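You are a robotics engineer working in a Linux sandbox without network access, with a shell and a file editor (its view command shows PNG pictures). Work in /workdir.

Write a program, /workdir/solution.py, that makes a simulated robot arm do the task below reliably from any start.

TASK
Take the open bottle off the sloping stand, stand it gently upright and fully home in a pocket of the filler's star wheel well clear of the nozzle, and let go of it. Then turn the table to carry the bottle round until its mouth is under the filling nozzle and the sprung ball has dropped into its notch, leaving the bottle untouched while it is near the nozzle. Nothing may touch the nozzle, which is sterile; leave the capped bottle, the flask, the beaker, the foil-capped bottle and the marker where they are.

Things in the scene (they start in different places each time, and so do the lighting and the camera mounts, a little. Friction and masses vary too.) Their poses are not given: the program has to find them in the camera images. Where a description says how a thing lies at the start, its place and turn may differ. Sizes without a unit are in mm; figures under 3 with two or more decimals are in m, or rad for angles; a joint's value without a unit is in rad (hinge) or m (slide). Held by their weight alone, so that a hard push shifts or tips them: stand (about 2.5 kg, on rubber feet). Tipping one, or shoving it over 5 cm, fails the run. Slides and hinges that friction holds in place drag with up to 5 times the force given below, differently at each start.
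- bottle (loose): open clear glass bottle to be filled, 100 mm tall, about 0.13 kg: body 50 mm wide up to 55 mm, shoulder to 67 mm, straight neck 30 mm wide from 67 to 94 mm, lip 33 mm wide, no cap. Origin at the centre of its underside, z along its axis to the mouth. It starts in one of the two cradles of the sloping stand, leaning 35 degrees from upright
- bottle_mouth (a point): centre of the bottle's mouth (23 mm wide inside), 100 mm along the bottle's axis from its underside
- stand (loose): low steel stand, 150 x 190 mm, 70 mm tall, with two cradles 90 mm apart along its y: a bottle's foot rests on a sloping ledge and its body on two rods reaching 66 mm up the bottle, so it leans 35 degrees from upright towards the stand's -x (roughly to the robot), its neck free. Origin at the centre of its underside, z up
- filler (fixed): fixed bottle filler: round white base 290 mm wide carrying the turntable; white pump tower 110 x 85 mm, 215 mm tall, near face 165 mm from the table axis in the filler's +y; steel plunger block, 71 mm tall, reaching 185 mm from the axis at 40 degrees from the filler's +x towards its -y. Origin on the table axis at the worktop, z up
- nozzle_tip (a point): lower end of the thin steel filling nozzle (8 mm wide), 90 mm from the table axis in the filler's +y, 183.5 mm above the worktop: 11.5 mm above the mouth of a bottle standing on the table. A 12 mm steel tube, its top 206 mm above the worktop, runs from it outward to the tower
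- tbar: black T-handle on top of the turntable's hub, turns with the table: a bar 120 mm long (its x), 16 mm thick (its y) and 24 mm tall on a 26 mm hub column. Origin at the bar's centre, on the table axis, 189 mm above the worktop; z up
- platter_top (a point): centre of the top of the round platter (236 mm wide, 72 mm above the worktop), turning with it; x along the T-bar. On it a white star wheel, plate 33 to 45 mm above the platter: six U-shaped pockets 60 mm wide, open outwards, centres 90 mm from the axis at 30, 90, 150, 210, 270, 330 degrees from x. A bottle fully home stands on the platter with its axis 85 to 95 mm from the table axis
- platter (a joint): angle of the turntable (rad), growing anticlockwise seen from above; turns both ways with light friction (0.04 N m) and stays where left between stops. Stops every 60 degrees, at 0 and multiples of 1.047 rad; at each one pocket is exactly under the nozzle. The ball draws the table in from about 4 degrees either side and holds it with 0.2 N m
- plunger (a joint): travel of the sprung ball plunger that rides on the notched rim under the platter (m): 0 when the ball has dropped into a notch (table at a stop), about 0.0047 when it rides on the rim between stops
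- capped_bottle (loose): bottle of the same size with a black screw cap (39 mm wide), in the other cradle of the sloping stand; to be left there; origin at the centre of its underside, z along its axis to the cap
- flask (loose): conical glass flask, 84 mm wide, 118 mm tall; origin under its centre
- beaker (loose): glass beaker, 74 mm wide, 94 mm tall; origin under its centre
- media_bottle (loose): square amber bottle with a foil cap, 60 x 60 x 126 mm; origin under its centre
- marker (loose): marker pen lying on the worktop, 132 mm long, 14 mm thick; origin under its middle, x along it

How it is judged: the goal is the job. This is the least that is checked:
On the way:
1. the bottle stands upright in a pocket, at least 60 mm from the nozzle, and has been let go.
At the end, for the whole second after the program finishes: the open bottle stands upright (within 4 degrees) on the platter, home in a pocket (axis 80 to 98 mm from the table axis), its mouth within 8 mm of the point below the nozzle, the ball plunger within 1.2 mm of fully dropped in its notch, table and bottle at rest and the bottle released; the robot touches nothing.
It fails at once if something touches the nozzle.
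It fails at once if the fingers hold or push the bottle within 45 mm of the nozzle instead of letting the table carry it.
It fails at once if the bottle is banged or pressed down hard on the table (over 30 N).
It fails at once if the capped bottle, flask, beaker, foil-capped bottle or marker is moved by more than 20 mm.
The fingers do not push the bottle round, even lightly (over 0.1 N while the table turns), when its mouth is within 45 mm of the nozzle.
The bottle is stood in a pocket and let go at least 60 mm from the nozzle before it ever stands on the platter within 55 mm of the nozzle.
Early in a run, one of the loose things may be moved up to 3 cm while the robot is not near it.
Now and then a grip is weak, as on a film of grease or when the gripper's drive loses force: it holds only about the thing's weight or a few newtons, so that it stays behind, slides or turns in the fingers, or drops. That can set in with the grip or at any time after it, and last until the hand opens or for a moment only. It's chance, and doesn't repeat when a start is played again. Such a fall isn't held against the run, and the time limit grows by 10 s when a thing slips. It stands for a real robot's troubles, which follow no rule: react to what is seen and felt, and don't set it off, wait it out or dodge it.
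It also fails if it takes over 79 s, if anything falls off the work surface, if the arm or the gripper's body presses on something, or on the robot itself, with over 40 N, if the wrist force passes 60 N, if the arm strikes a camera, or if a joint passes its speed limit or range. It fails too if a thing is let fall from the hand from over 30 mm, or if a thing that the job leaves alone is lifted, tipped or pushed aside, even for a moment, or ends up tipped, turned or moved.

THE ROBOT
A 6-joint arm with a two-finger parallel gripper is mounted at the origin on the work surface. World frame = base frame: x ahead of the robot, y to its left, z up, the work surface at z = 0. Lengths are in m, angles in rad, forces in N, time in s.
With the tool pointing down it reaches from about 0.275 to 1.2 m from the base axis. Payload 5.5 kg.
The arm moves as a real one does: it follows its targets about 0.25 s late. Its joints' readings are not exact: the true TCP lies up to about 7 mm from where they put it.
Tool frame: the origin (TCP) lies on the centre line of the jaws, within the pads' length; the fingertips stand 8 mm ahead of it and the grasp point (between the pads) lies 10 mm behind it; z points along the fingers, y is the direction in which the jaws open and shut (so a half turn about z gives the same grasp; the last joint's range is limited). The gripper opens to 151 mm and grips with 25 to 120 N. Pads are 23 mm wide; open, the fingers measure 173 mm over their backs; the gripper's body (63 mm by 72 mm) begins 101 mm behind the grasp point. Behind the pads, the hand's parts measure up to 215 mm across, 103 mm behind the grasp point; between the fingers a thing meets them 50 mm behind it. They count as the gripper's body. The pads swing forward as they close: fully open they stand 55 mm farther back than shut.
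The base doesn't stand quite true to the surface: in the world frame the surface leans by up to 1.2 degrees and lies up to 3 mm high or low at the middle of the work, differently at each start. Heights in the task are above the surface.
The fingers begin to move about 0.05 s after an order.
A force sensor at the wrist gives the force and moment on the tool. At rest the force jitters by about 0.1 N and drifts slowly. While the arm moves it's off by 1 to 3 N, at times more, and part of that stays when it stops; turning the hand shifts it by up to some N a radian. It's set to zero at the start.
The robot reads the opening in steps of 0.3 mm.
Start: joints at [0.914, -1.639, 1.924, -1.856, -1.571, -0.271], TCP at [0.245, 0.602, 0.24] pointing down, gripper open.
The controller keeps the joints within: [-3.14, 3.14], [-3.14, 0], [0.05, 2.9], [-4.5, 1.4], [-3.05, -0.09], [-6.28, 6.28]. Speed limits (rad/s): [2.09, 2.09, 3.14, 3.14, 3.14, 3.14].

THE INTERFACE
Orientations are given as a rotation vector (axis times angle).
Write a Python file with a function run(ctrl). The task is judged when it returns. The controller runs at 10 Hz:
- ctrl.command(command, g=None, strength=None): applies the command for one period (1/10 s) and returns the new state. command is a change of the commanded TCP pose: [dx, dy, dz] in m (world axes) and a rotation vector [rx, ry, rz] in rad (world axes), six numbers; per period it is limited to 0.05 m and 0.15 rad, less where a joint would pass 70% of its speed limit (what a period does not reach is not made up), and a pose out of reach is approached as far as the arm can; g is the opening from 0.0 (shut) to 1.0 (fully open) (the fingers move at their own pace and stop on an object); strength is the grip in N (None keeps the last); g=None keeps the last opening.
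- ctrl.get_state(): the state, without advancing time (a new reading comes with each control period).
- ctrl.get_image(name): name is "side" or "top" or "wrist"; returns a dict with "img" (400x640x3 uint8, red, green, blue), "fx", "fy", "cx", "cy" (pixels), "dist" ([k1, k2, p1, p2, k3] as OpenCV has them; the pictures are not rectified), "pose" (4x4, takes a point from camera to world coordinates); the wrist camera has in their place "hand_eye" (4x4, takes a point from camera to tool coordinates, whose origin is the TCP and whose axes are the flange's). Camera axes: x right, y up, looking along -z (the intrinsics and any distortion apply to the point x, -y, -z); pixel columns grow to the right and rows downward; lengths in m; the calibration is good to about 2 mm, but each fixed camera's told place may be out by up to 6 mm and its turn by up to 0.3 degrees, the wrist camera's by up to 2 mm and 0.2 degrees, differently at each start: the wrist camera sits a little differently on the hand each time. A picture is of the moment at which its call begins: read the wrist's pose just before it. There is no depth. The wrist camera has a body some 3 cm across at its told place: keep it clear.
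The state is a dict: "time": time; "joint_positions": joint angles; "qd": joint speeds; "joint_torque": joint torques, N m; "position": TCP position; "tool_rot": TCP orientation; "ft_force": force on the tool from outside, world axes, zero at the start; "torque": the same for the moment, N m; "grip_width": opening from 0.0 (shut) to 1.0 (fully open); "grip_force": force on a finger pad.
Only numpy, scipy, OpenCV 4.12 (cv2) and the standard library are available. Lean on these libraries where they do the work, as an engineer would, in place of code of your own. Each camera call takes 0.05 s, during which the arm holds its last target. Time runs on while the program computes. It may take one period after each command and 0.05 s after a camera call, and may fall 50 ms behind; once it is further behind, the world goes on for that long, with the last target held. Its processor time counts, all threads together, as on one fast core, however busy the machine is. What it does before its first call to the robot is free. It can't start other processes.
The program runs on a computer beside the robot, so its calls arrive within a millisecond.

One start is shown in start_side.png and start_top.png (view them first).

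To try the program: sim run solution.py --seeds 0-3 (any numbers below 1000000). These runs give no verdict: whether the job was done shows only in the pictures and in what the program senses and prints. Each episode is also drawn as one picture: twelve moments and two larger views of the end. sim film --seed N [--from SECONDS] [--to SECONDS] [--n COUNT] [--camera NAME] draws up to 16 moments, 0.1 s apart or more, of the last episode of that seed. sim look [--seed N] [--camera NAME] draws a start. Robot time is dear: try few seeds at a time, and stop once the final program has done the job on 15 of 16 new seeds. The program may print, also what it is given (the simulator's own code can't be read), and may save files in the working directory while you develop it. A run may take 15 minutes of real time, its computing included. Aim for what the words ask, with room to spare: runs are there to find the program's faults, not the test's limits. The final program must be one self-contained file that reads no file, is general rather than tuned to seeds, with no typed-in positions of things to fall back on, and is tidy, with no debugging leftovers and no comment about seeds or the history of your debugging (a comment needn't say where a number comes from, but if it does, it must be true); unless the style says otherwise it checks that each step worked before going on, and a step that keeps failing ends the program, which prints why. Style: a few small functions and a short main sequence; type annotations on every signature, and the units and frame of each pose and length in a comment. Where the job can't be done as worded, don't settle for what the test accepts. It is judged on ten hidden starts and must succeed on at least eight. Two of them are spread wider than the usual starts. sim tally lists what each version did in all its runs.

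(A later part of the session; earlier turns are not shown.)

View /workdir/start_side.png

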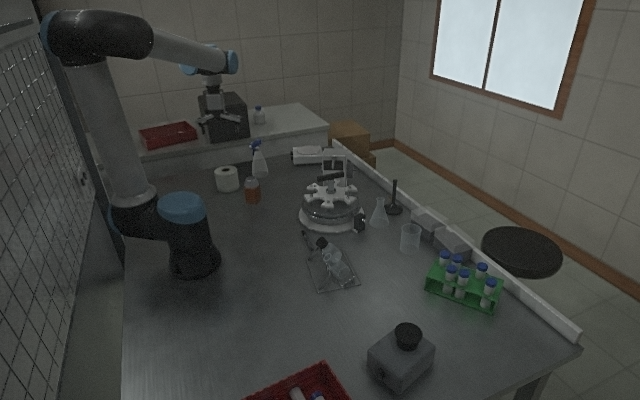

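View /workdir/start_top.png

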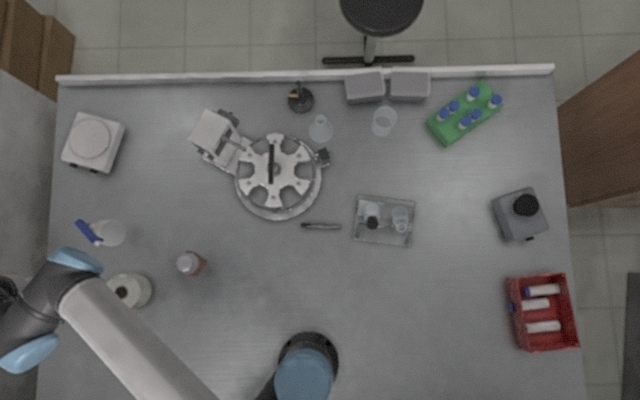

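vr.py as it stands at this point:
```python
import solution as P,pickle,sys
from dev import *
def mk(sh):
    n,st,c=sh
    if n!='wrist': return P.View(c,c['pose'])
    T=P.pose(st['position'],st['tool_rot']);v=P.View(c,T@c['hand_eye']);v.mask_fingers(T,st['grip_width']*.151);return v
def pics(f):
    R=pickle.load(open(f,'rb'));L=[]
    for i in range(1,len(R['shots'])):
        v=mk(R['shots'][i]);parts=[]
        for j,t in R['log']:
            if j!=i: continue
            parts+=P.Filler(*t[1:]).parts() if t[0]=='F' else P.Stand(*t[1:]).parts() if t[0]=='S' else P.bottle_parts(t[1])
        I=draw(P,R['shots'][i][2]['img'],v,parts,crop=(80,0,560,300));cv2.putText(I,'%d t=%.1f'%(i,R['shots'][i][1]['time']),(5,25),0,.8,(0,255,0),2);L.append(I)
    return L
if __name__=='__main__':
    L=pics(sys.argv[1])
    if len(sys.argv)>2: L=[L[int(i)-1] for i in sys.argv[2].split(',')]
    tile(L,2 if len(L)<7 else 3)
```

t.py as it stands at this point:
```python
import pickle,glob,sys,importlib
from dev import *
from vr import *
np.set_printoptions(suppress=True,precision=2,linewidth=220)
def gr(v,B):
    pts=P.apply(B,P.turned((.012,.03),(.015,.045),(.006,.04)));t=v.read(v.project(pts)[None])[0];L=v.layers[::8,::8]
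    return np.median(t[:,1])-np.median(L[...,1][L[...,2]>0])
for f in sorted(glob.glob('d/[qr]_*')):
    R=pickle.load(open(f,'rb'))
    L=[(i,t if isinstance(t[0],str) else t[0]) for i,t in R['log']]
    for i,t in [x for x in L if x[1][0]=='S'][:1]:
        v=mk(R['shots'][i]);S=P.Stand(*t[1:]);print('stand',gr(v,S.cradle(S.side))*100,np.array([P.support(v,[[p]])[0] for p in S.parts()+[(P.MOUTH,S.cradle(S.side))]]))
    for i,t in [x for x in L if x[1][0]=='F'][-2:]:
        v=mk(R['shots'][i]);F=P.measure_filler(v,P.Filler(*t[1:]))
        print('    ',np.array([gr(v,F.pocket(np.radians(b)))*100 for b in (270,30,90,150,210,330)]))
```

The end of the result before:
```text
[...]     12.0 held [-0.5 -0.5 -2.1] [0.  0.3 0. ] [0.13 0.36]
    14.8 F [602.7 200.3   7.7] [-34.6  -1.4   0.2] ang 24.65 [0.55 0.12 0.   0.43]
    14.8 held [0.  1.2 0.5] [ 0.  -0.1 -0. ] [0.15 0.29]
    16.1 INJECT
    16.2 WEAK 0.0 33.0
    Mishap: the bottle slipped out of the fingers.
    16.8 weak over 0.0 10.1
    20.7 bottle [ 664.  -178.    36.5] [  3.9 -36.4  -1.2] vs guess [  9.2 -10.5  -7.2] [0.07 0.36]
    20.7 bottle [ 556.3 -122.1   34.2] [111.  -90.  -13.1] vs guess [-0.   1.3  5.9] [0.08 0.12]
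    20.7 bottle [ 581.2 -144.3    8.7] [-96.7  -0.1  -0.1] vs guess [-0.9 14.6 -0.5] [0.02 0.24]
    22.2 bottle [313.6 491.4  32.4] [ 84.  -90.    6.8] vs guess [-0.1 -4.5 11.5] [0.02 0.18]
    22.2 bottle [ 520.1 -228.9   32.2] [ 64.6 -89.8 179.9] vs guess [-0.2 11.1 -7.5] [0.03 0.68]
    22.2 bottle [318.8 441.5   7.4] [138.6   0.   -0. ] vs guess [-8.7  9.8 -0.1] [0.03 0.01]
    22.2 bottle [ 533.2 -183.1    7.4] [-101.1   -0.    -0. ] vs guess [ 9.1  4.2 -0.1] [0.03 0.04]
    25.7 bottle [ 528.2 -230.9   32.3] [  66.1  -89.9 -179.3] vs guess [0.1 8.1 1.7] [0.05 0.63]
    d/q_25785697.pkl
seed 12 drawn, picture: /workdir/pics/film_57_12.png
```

```bash
cd /workdir; cat > t.py <<'E'
from vr import *
L=[]
for f,ks in (('27977693',[5]),('28569343',[5,6,7,8,10]),('25785697',[2,6,7])):
    R=pickle.load(open('d/q_%s.pkl'%f,'rb'))
    for k in ks:
        v=mk(R['shots'][k]);t=v.layers[...,1]
        L.append(np.vstack([R['shots'][k][2]['img'][:310,:,::-1],np.dstack([np.clip(100+(t-v.usual_tint())*3500,0,255).astype(np.uint8)[:310]]*3)]))
tile(L,3)
E
python3 t.py
```

View /workdir/m.png

View /workdir/pics/film_55_8.png

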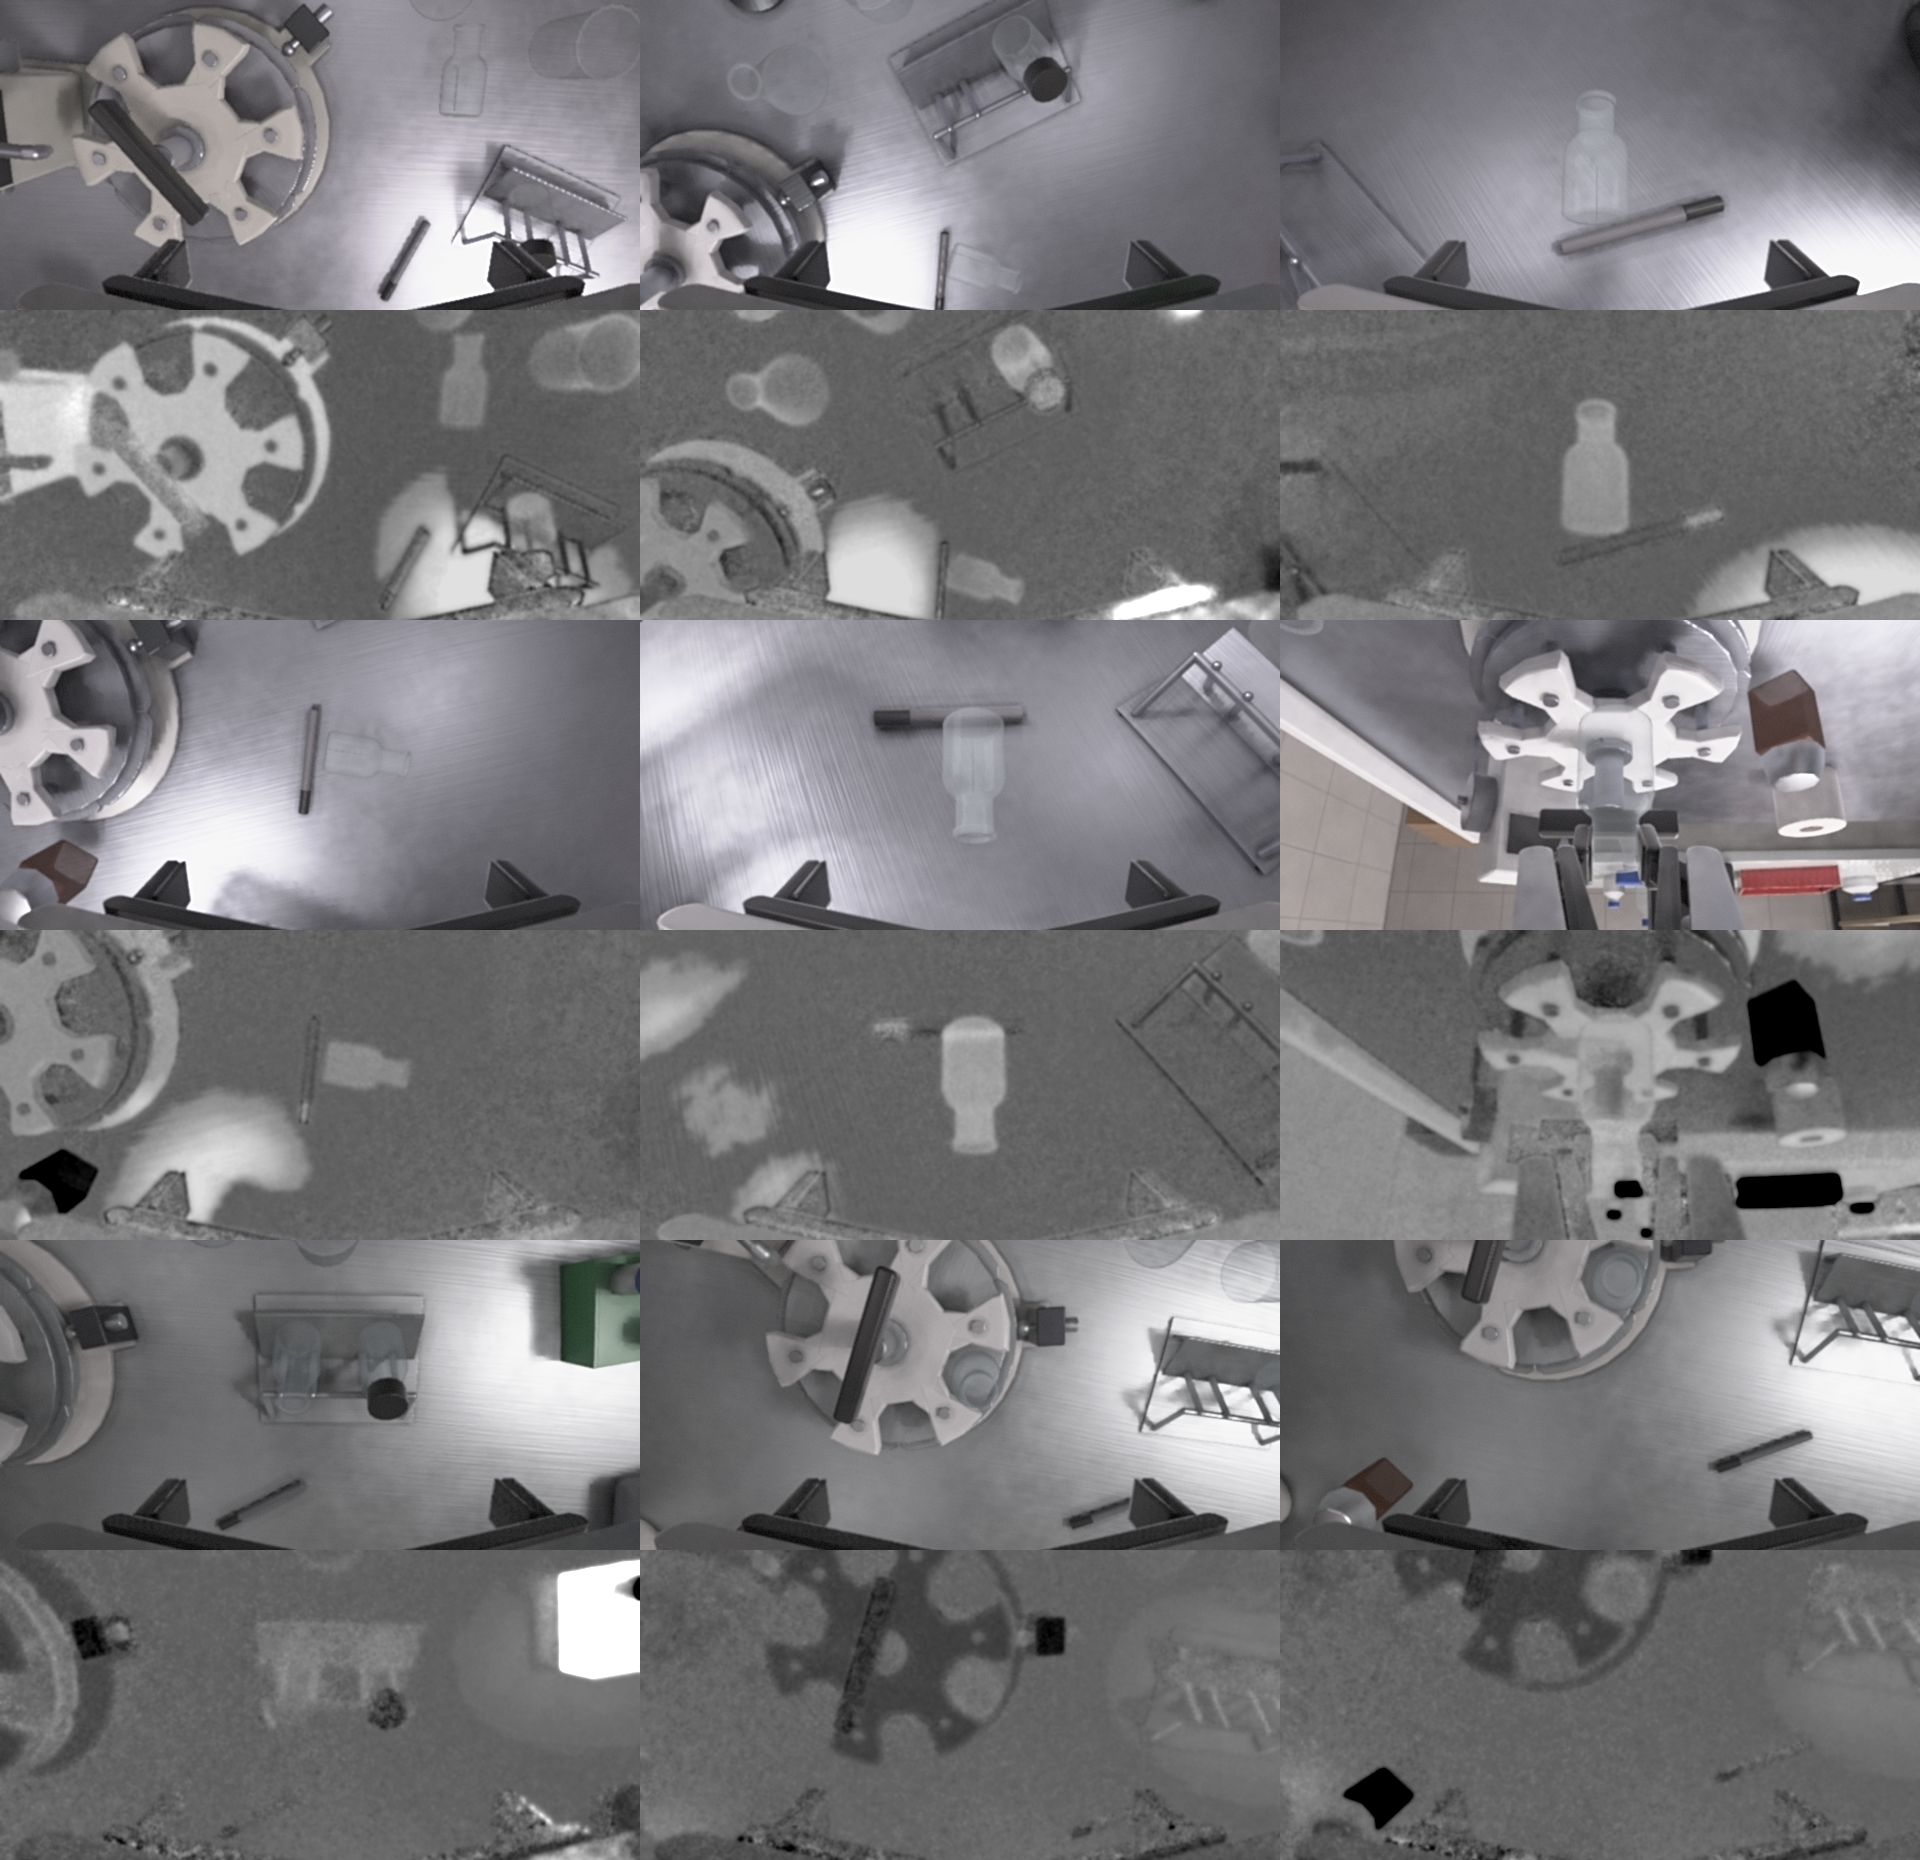

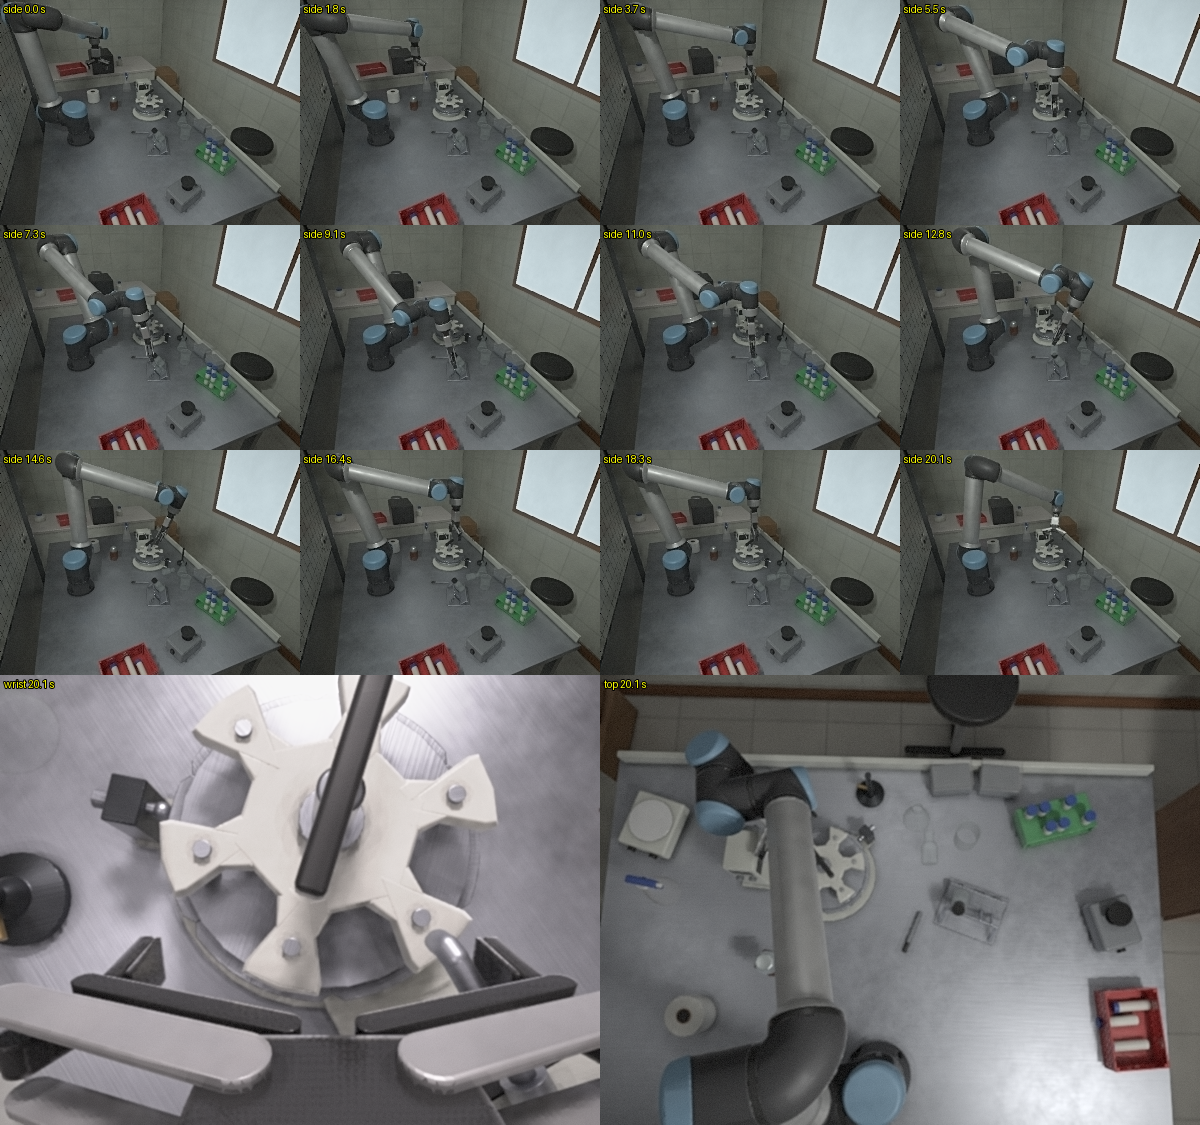

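```bash
cd /workdir; cat > t.py <<'E'
from vr import *
np.set_printoptions(suppress=True,precision=1,linewidth=200)
for f,k in (('27977693',5),('28569343',5),('28569343',7),('25785697',7)):
    R=pickle.load(open('d/q_%s.pkl'%f,'rb'));v=mk(R['shots'][k]);I=cv2.blur(R['shots'][k][2]['img'],(3,3)).max(2)[:280,330:] if k!=7 or f[1]=='5' else cv2.blur(R['shots'][k][2]['img'],(3,3)).max(2)[:280,330:]
    I=cv2.blur(R['shots'][k][2]['img'],(3,3)).max(2)[:290];t=v.layers[:290,:,1]
    print(np.array([1000*np.median(t[(I>=a)&(I<a+10)]) if ((I>=a)&(I<a+10)).any() else 0 for a in range(100,250,10)]))
import glob
for f in sorted(glob.glob('d/[qr]_*')):
    R=pickle.load(open(f,'rb'));L=[(i,t if isinstance(t[0],str) else t[0]) for i,t in R['log']]
    i,t=[x for x in L if x[1][0]=='S'][0];v=mk(R['shots'][i]);S=P.Stand(*t[1:])
    rgb=cv2.blur(R['shots'][i][2]['img'].astype(np.float32),(5,5));c=(rgb-rgb.mean(2,keepdims=True))/(rgb.mean(2,keepdims=True)+10)
    u=v.project(P.apply(S.cradle(S.side),P.turned((.012,.03),(.015,.045),(.006,.04)))).astype(int);s=np.median(c[:280].reshape(-1,3),0)
    print(f,s*1e3,(np.median(c[u[:,1],u[:,0]],0)-s)*1e3)
E
python3 t.py
```

```text
[-35.7 -36.  -35.6 -36.1 -36.9 -38.1 -38.  -11.3 -37.  -38.3 -38.4 -34.1 -25.  -21.6  -3.8]
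[-34.7 -34.6 -34.5 -34.3 -35.1 -35.2 -35.5 -35.5 -35.4 -35.3 -32.4 -22.8 -23.6 -19.2  -1. ]
[-34.5 -34.7 -35.  -35.  -35.2 -35.4 -35.5 -35.7 -35.6 -34.8 -22.8 -29.5 -23.1 -18.6  -6.9]
[-6.6 -6.7 -6.6 -7.1 -7.7 -9.  -7.2 -7.2 -7.3 -7.2 -7.1 -5.6 -4.5 -3.5 -1.4]
d/q_24123280.pkl [  7.4 -11.1   3.6] [-25.6  17.1   8.8]
d/q_25785697.pkl [-5.4 -4.2  9.7] [-24.2   5.1  18.8]
d/q_26149685.pkl [ 11.  -19.6   8.7] [-20.6  14.5   6. ]
d/q_26613211.pkl [ 11.8 -29.4  17.6] [-32.6  25.1   6.6]
d/q_27334783.pkl [ 10.9 -32.9  21.9] [ -3.4  17.2 -13.8]
d/q_27977693.pkl [ -1.6 -24.8  26.7] [-7.   8.9 -2.2]
d/q_28566462.pkl [ 10.6 -29.   18.3] [-30.4  17.1  13.5]
d/q_28569343.pkl [-12.4 -22.5  34.9] [-10.3  10.   -0.1]
d/q_30205209.pkl [  7.5 -34.5  27.2] [-27.2  22.9   4.6]
d/r_27006841.pkl [  2.2 -15.9  13.7] [-9.2  9.9 -0.8]
d/r_29345362.pkl [ -8.8 -11.2  19.7] [-7.8  8.8 -0.6]
d/r_30379052.pkl [ -4.5 -10.4  14.7] [-2.6  4.9 -2.1]
d/r_31054757.pkl [-3.6 -1.8  5.4] [-17.2   7.5   9.4]
```

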